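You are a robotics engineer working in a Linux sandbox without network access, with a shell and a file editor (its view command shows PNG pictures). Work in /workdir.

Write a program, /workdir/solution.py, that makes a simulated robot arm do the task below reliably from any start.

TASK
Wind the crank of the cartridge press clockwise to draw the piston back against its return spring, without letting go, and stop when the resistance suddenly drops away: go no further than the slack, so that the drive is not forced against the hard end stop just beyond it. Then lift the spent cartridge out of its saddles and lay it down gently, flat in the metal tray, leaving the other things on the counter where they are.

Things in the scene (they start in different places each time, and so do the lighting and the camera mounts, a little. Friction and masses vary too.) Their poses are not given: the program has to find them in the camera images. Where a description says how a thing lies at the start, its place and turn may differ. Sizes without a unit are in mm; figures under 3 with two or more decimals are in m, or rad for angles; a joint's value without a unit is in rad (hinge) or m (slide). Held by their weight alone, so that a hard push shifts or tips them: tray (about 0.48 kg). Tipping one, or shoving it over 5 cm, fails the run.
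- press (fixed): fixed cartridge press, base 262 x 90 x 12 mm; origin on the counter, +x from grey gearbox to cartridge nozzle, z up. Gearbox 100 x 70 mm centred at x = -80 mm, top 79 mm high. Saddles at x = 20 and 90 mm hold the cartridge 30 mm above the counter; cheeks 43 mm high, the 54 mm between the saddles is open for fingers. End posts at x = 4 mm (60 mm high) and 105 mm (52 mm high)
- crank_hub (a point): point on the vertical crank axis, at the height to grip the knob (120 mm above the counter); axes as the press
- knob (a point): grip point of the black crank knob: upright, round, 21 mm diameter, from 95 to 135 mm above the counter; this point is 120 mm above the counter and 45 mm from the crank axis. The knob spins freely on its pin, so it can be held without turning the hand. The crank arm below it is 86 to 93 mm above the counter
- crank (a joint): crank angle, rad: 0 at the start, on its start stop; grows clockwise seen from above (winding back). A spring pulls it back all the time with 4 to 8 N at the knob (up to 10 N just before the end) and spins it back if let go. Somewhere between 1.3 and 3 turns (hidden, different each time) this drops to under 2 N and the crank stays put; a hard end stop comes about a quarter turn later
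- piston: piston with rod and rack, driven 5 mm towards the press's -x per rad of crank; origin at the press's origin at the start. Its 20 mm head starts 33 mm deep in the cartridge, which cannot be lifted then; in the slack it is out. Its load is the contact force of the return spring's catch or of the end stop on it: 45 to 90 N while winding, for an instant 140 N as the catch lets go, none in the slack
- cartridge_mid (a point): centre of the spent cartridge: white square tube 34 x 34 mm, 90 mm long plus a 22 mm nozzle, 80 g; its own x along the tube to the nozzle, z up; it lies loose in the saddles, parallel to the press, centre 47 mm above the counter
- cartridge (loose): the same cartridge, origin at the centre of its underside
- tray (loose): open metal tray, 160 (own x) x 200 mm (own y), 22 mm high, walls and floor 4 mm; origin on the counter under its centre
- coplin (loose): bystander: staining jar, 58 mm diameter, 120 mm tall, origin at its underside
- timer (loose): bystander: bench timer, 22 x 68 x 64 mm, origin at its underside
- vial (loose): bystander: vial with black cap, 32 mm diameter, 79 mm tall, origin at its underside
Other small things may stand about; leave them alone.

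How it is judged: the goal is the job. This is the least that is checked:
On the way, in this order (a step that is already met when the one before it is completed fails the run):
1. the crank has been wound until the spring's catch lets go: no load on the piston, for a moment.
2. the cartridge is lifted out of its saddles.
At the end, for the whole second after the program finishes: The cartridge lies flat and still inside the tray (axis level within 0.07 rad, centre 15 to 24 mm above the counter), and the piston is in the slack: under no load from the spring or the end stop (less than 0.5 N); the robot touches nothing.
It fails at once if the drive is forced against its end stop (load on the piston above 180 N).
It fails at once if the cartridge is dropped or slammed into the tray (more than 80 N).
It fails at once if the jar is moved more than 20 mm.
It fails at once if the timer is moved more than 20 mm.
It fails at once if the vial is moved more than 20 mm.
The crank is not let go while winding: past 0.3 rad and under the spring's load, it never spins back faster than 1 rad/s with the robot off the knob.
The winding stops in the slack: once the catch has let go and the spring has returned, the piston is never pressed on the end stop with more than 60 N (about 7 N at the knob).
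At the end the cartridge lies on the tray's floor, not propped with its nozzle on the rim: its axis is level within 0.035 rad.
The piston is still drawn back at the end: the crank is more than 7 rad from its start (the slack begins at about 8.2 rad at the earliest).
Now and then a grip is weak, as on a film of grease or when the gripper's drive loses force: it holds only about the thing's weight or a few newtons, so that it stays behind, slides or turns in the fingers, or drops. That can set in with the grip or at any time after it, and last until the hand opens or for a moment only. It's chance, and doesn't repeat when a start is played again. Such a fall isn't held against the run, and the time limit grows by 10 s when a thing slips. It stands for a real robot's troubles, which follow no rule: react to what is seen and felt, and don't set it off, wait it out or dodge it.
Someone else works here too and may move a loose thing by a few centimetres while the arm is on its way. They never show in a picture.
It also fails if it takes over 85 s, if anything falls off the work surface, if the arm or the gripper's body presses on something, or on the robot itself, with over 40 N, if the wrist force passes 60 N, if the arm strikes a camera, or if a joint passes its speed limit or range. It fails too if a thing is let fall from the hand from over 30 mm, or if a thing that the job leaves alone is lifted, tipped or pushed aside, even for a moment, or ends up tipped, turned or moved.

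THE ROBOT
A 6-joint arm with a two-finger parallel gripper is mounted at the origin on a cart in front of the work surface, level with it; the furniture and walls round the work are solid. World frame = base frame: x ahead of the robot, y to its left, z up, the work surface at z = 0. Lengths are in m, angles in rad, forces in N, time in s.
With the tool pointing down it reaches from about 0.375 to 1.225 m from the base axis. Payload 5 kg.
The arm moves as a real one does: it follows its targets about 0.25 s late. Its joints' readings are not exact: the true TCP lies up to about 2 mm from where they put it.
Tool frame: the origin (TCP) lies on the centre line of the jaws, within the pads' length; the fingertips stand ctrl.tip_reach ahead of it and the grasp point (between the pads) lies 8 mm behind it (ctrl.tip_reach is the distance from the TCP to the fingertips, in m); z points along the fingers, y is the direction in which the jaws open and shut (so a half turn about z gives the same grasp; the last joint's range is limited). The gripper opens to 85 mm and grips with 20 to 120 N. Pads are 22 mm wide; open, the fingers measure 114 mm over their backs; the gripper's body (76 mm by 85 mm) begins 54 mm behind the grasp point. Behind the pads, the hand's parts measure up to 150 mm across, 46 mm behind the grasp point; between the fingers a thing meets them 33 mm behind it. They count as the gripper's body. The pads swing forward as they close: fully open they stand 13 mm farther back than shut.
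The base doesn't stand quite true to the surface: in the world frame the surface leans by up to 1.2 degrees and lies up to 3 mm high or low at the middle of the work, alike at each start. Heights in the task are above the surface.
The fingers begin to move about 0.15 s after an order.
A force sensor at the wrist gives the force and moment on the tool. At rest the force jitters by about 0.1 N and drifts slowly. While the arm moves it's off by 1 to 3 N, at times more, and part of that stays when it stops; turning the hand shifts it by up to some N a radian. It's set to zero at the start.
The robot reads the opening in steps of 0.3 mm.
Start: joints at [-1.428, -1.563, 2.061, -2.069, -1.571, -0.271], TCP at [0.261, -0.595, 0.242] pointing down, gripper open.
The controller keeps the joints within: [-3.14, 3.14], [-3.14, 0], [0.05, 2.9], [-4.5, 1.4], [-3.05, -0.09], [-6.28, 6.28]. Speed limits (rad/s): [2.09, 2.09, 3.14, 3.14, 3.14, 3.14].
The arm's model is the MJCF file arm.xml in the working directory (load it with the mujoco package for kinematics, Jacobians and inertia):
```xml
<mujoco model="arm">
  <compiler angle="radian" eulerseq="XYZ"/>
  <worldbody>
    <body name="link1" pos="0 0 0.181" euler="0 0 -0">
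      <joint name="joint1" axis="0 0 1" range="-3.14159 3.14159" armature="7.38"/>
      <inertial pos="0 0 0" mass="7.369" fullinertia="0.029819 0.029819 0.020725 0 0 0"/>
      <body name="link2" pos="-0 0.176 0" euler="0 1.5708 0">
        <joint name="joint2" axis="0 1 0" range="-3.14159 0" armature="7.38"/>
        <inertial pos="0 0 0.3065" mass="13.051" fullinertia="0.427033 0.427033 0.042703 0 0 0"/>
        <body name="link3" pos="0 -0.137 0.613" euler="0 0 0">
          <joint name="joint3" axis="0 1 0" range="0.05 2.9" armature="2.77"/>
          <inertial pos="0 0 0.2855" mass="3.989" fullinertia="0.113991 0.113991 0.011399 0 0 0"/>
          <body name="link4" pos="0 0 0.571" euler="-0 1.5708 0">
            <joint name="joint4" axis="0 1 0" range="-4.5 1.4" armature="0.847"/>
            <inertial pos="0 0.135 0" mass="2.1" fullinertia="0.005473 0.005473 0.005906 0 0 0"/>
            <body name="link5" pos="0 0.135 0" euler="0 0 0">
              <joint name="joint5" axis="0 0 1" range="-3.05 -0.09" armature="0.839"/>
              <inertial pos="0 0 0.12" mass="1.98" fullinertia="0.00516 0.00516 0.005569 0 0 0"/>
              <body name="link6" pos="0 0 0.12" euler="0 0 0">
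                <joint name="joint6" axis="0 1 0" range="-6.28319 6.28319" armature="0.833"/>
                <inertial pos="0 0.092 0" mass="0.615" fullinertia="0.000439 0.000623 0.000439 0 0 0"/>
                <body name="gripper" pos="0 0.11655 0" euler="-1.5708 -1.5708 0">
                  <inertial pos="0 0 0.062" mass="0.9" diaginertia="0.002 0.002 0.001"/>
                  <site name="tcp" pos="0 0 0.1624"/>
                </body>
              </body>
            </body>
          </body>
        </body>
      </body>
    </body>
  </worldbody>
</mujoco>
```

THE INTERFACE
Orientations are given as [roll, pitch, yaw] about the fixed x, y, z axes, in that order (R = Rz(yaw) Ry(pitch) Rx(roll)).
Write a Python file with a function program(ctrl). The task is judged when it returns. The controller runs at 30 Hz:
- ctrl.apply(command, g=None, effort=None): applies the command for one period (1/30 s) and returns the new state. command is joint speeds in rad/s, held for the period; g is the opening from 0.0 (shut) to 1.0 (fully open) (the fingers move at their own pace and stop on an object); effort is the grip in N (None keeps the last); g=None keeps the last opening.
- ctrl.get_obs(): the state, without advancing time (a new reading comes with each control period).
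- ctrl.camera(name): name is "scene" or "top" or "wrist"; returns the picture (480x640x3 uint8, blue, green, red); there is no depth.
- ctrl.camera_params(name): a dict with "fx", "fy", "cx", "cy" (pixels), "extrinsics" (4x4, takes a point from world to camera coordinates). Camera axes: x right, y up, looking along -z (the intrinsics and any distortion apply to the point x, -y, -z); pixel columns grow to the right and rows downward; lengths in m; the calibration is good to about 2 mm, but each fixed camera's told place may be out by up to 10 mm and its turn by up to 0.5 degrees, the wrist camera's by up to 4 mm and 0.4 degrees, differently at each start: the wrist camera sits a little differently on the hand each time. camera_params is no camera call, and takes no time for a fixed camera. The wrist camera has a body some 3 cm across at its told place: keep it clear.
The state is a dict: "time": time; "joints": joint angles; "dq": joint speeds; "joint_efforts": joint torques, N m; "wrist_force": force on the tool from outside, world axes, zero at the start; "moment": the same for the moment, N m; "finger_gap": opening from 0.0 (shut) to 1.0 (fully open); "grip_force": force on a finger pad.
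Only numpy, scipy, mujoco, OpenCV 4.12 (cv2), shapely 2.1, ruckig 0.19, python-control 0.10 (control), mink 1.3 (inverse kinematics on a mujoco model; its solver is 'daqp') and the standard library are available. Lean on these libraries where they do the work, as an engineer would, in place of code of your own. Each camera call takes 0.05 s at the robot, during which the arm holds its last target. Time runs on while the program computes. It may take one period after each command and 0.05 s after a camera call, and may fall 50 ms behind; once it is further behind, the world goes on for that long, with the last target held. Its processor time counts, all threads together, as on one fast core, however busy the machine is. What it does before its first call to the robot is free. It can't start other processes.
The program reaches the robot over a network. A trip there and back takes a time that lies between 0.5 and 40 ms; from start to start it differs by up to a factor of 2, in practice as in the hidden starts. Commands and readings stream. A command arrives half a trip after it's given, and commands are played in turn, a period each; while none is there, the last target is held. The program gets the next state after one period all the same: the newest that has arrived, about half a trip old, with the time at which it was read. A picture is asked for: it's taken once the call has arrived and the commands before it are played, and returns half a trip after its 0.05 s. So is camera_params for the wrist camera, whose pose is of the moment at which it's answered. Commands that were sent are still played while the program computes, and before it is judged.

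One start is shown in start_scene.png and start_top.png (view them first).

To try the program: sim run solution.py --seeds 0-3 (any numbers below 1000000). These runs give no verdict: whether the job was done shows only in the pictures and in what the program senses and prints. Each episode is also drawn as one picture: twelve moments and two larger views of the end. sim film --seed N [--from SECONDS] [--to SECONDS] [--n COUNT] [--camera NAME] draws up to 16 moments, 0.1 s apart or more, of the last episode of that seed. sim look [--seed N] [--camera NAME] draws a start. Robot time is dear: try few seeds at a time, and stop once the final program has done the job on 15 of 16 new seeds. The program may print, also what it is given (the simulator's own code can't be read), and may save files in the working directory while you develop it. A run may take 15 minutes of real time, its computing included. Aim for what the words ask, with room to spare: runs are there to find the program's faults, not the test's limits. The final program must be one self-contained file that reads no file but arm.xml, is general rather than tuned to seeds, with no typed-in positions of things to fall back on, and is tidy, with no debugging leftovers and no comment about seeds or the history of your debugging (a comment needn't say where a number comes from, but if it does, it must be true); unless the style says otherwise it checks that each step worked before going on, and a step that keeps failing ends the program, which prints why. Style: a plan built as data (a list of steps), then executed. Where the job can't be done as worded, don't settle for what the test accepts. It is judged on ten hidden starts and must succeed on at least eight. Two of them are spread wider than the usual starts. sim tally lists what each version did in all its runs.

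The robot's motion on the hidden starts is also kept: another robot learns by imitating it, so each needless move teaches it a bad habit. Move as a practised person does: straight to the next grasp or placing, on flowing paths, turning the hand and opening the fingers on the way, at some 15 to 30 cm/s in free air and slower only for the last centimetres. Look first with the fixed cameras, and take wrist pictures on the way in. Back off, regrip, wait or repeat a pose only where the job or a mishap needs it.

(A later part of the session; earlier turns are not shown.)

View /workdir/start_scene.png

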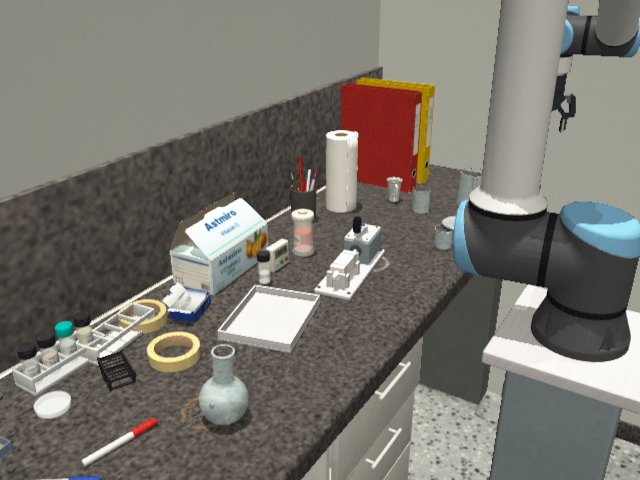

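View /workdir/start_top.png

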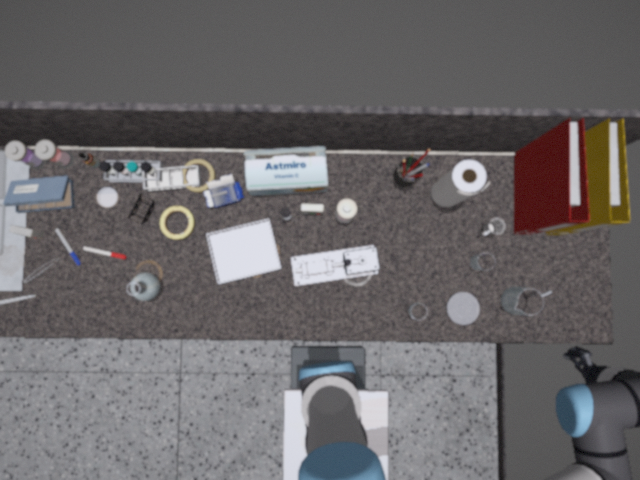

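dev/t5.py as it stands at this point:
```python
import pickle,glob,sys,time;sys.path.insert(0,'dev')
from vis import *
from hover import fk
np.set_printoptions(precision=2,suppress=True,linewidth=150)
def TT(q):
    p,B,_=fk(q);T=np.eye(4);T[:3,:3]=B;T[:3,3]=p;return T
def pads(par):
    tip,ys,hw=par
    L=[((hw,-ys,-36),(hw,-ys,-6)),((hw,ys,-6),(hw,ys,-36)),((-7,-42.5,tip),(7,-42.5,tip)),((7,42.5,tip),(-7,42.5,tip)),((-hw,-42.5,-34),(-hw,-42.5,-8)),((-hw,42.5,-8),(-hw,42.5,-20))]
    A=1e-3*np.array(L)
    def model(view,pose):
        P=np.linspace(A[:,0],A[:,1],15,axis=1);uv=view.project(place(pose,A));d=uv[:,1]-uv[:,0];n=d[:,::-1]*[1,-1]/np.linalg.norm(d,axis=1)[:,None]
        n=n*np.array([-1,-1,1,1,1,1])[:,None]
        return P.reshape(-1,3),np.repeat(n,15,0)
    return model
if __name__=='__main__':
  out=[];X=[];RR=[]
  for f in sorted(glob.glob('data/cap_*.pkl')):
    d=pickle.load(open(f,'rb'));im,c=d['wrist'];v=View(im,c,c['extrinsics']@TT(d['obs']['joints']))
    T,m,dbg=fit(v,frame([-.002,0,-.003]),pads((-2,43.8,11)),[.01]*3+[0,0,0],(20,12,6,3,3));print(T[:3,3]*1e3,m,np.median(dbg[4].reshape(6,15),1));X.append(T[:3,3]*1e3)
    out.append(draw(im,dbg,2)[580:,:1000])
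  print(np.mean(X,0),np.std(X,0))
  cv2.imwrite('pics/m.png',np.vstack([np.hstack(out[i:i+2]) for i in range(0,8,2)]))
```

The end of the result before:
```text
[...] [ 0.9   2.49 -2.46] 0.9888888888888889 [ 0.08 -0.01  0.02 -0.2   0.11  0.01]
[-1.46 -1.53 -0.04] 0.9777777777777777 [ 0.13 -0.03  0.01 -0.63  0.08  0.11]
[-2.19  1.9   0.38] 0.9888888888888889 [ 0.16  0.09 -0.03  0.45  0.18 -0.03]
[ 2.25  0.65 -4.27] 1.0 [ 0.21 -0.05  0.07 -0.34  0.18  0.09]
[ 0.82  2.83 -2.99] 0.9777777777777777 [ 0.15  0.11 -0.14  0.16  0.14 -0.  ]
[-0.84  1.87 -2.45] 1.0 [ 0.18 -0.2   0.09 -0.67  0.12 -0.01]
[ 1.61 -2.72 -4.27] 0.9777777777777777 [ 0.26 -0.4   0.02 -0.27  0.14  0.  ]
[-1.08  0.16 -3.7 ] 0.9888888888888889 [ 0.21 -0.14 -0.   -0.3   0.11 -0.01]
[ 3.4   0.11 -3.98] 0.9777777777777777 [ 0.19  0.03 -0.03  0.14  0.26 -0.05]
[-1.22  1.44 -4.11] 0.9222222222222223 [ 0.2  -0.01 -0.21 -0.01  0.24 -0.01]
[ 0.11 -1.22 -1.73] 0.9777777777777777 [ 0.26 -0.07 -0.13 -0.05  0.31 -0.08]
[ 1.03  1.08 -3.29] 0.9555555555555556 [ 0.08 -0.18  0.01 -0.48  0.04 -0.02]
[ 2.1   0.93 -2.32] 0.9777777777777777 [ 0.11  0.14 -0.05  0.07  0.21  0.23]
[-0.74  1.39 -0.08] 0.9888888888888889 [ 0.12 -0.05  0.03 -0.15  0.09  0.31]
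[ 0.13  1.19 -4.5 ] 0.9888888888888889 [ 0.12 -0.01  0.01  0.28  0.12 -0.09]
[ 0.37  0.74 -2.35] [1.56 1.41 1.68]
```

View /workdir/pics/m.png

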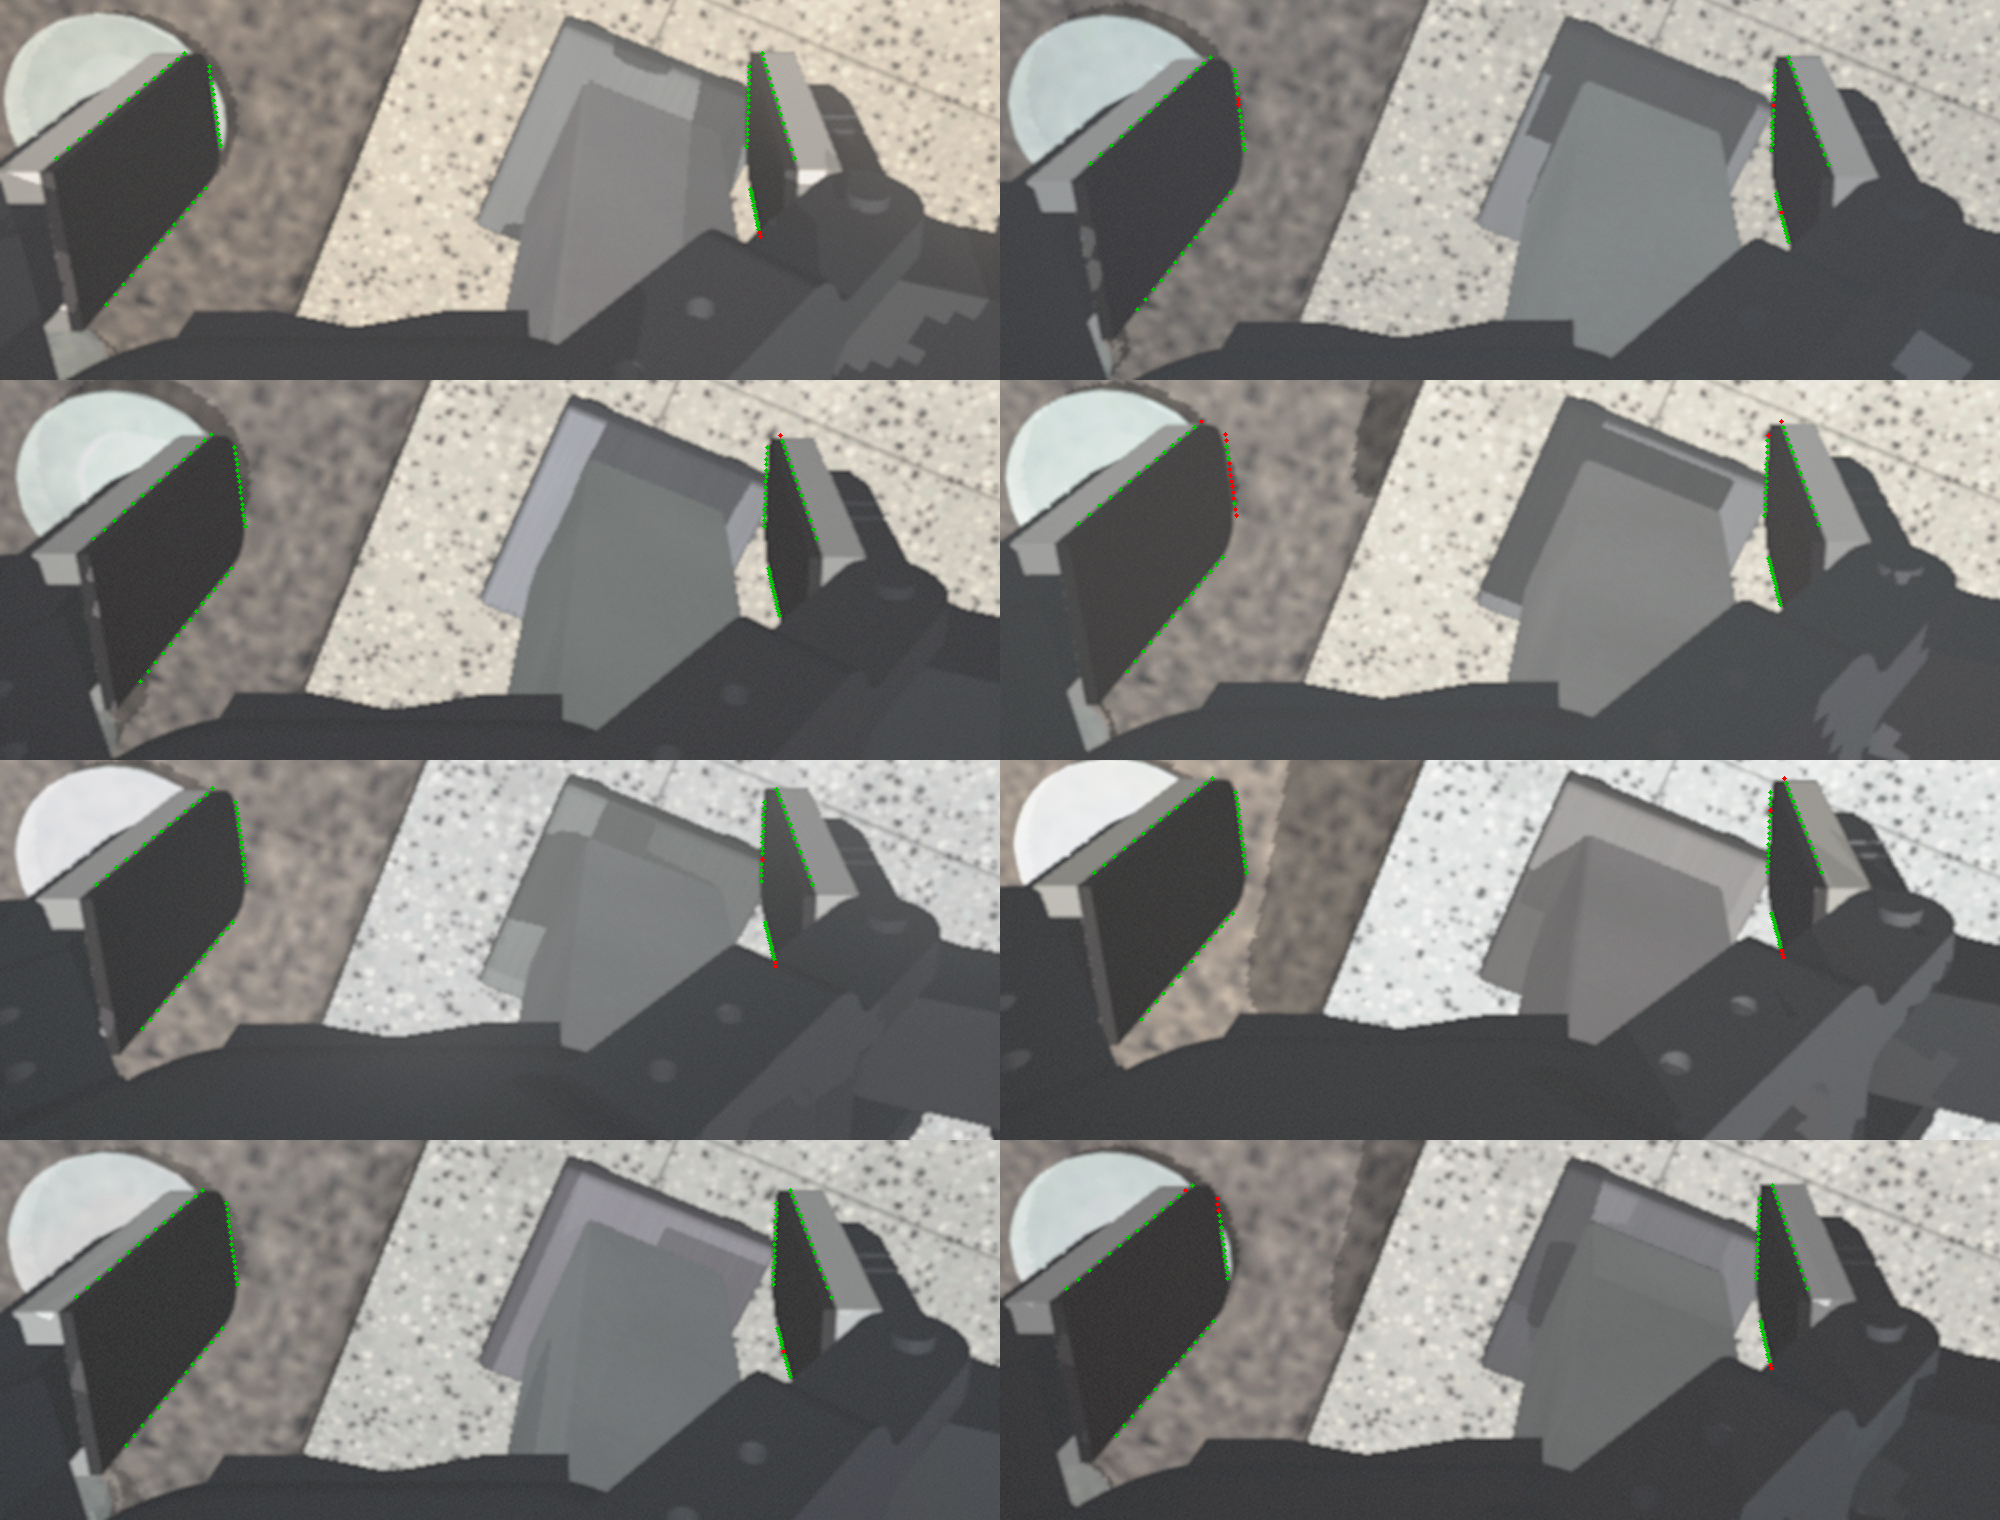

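```bash
cd /workdir; cat > dev/t6.py <<'E'
import pickle,glob,sys,time;sys.path.insert(0,'dev')
from t5 import *
from scipy.optimize import least_squares
def press(p):
    gx,gy,dx,dy,dz,ex,ey,hz,kr,k0,k1=p
    base=box((-131,131),(-45,45),(0,12));gear=np.vstack([box((-80-gx,-80+gx),(-gy,gy),(79,))]);load=box((0,122),(-26,26),(12,64));knob=post(-35,0,kr,(k0,k1))
    return [(1,[base,gear],[load])]+[(-1,[post(x,y,3.3,(dz,))],[knob]) for x in(-80-dx,-80+dx) for y in(-dy,dy)]+[(-1,[post(ex,y,3.3,(13,))],[]) for y in(-ey,ey)]+[(-1,[post(-80,0,4.8,(hz,))],[]),(-1,[knob],[])]
p0=np.array([49,34,38,24,80,118,37,95,10.5,96,134.])
D=[pickle.load(open(f,'rb')) for f in sorted(glob.glob('data/hov_*.pkl'))]
out=[]
for d in D:
    im,c,o=d['pics'][0];M=c['extrinsics']@TT(o['joints'])
    T,m,dbg=fit(View(im,c,M),np.eye(4),pads((-2,43.8,11)),[.01]*3+[0,0,0],(20,12,6,3,3));M=M@T;print('cal',T[:3,3]*1e3)
    x,y,yaw=d['press']
    for im,c,o in d['pics'][1:]:
        t=time.time()
        v=View(im,c,M@np.linalg.inv(TT(o['joints'])));v.clear[420:]=0
        S=press(p0)
        P,m,dbg=fit(v,frame([x,y,0],[0,0,yaw]),lambda v,P:outline(v,P,S[:1]),[.02,.02,.003,0,0,.1],(25,12,6))
        P,m,dbg=fit(v,P,lambda v,P:outline(v,P,S,3),[.02,.02,.02,.03,.03,.1],(5,3,3))
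        print(place(P,[-.035,0,.12])*1e3,P[:3,3]*1e3,np.degrees(P[:2,2]),np.degrees(np.arctan2(P[1,0],P[0,0])),m,time.time()-t)
        out.append(draw(im,dbg)[:,500:1150])
cv2.imwrite('pics/m.png',np.hstack([out[1],out[2],out[5]]))
E
python dev/t6.py
```

View /workdir/pics/m.png

```text
cal [-1.29  2.28 -2.54]
[ 601.49 -112.63  106.03] [619.06 -78.26 -12.86] [-0.8  -1.53] 62.969430200016205 0.7380952380952381 0.018949031829833984
[ 601.74 -111.87  111.91] [618.54 -78.95  -7.5 ] [-0.45 -0.82] 63.04624523773911 0.6919431279620853 0.012491226196289062
[ 602.05 -111.36  114.17] [618.1  -79.22  -5.55] [-0.12 -0.44] 63.14970841225732 0.6155606407322655 0.013041257858276367
[ 600.24 -111.64  114.48] [617.18 -80.77  -5.46] [-0.54  0.17] 63.15309680777348 0.7671232876712328 0.013762474060058594
cal [-0.75 -1.76 -2.53]
[640.4   -4.78 109.35] [617.58  25.49  -9.76] [ 0.26 -1.57] 129.56538077536896 0.8449612403100775 0.010647058486938477
[637.21  -5.83 112.36] [617.65  24.83  -7.23] [-1.33 -1.78] 129.690671954543 0.7152777777777778 0.011199474334716797
[631.26   1.89 112.18] [610.28  33.24  -6.99] [-0.66 -2.11] 129.70927145406634 0.5389908256880734 0.012647151947021484
[640.68  -5.51 113.  ] [618.67  23.06  -6.69] [-0.16 -0.78] 129.68774189102012 0.8 0.01253199577331543
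```

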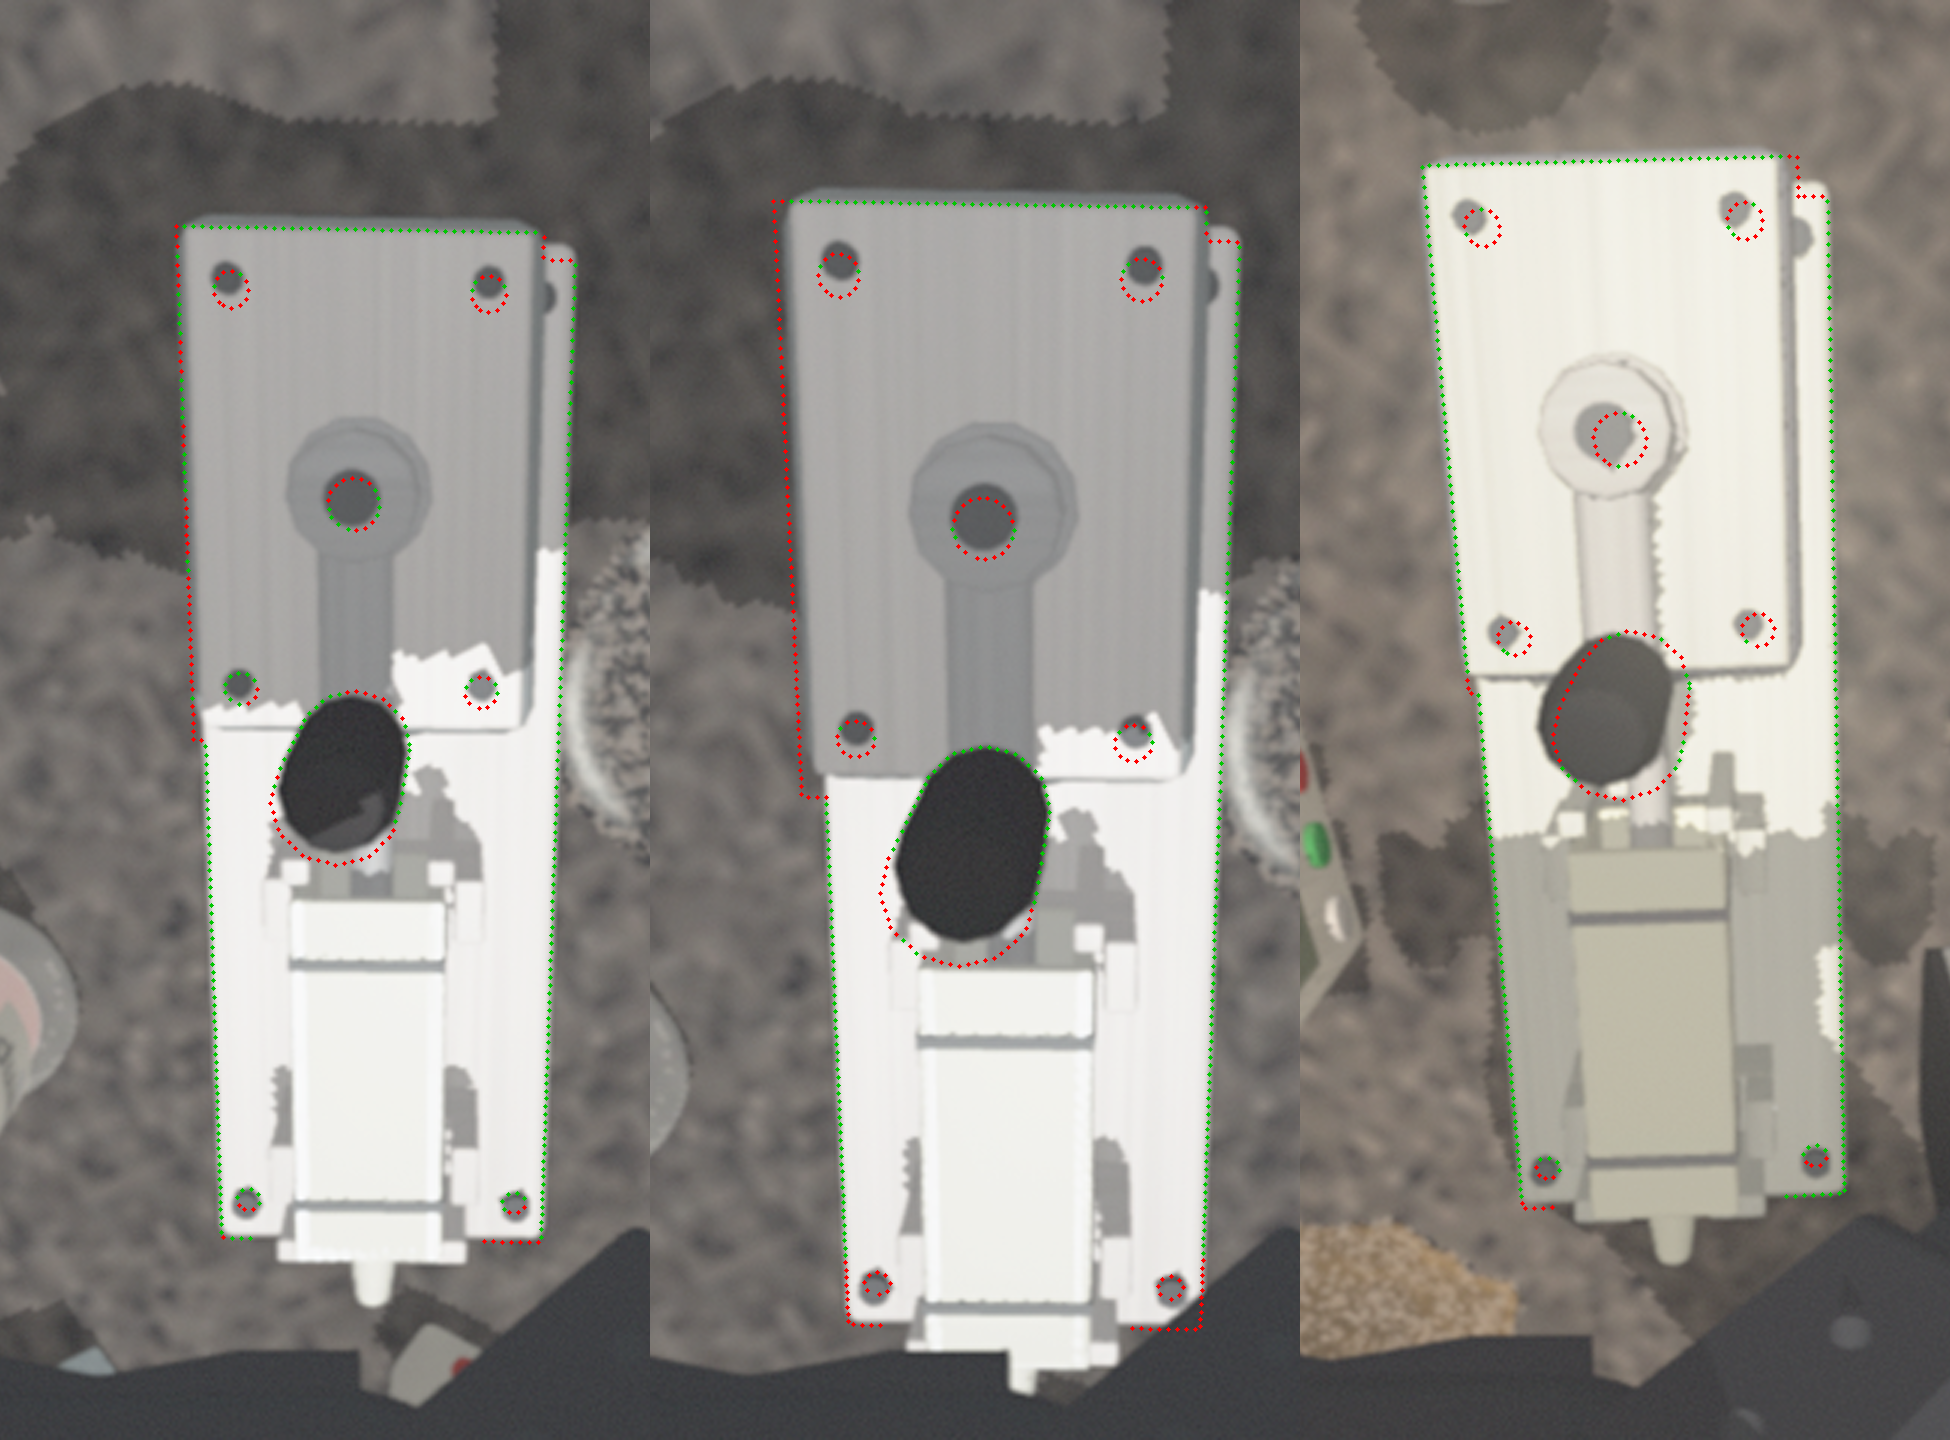

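```bash
cd /workdir; cat > dev/t7.py <<'E'
import pickle,glob,sys,time;sys.path.insert(0,'dev')
from t5 import *
from scipy.optimize import least_squares
names='gx gy dx dy dr ex ey er hz hr bx by fs k1'.split()
p0=np.array([47,32,38,24,2.7,120,37,3,95,5.2,131,45,0,0.])
def curves(p):
    gx,gy,dx,dy,dr,ex,ey,er,hz,hr,bx,by=p[:12];P=[];N=[]
    def line(a,b,n,k=14): P.append(np.linspace(a,b,k));N.append(np.tile(n,(k,1)))
    def circ(x,y,z,r,k=12):
        a=np.arange(k)*2*np.pi/k;u=np.c_[np.cos(a),np.sin(a),0*a];P.append([x,y,z]+r*u);N.append(-u)
    for s in(1,-1):
        line((-15,s*by,12),(120,s*by,12),(0,s,0),30);line((-120,s*gy,79),(-40,s*gy,79),(0,s,0));circ(ex,s*ey,13,er);line((bx,s*33,12),(bx,s*42,12),(1,0,0),5)
        for t in(1,-1):circ(-80+t*dx,s*dy,80,dr)
    line((-120,-by,12),(-20,-by,12),(0,-1,0));line((-bx,-38,12),(-bx,-43,12),(-1,0,0),4)
    line((-80-gx,-26,79),(-80-gx,26,79),(-1,0,0));circ(-80,0,hz,hr,20)
    return np.vstack(P)*1e-3,np.vstack(N)
D=[pickle.load(open(f,'rb')) for f in sorted(glob.glob('data/hov_*.pkl'))]
V=[];x0=[p0];cal=[]
for k,d in enumerate(D):
    im,c,o=d['pics'][0];M=c['extrinsics']@TT(o['joints'])
    T,m,dbg=fit(View(im,c,M),np.eye(4),pads((-2,43.8,11)),[.01]*3+[0,0,0],(20,12,6,3,3))
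    for im,c,o in d['pics'][1:]:
        v=View(im,c,M@T);v.clear[425:]=0;V.append((k,v,np.linalg.inv(TT(o['joints']))))
x0=np.r_[p0,617.5,-79.5,-2,0,0,63.1,0,0,0,618.5,24,-2,0,0,129.7,0,0,0]
def pr(x,k,v,Ti,P):
    y=x[14+9*k:23+9*k];W=frame(y[:3]*1e-3,np.radians([y[3],y[4],0]))@frame([0,0,0],[0,0,np.radians(y[5])])
    p=place(v.extrinsics@frame([0,0,-.015],np.radians(y[6:9]))@frame([0,0,.015])@Ti@W,P);u=p[:,:2]/-p[:,2:]*[1,-1];u=u*(1+x[12]/100+x[13]/100*(u**2).sum(1,keepdims=True))
    return u*v.lens['fx']+[v.lens['cx'],v.lens['cy']]
x=x0.copy()
for reach in(7,5,4,3,3,3):
    ms=[]
    for k,v,Ti in V:
        P,N=curves(x);u=pr(x,k,v,Ti,P);n=pr(x,k,v,Ti,P+1e-4*N)-u;n/=np.linalg.norm(n,axis=1)[:,None]
        o,s,f=find_edges(v,u,n,reach);ms.append((u+o[:,None]*n,n,f))
    def res(x):
        P,N=curves(x);return np.concatenate([((pr(x,k,v,Ti,P)-t)*n).sum(1)*f for (k,v,Ti),(t,n,f) in zip(V,ms)]+[x[20:23]*1,x[29:32]*1,(x[11:12]-45)*3])
    r=least_squares(res,x,loss='cauchy',f_scale=reach/8);x=r.x;print(np.median(abs(r.fun[r.fun!=0])))
print(dict(zip(names,x.round(2))));print(x[14:].reshape(2,9))
out=[]
for (k,v,Ti),im in zip(V,[p[0] for d in D for p in d['pics'][1:]]):
    P,N=curves(x);P=np.vstack([P,post(-35,0,10.5,(96,134))]);u=pr(x,k,v,Ti,P);z=np.zeros(len(u));out.append(draw(im,(u,0*u,z,z+1,z))[:,500:1150])
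cv2.imwrite('pics/m.png',np.hstack([out[2],out[3],out[5]]))
E
python dev/t7.py
```

View /workdir/pics/m.png

```text
0.22874521472688358
0.18066183698310942
0.16792184375096797
0.15999471931753878
0.16126082057937505
0.1556322298004453
{'gx': np.float64(46.89), 'gy': np.float64(31.86), 'dx': np.float64(38.05), 'dy': np.float64(24.02), 'dr': np.float64(2.94), 'ex': np.float64(119.73), 'ey': np.float64(37.36), 'er': np.float64(4.2), 'hz': np.float64(98.45), 'hr': np.float64(5.06), 'bx': np.float64(130.46), 'by': np.float64(44.9), 'fs': np.float64(0.16), 'k1': np.float64(0.63)}
[[615.61 -80.56  -5.77   0.48   0.    63.35   0.5   -0.18   0.14]
 [617.62  22.18  -5.93   0.37   0.05 129.62   0.36  -0.09  -0.02]]
```

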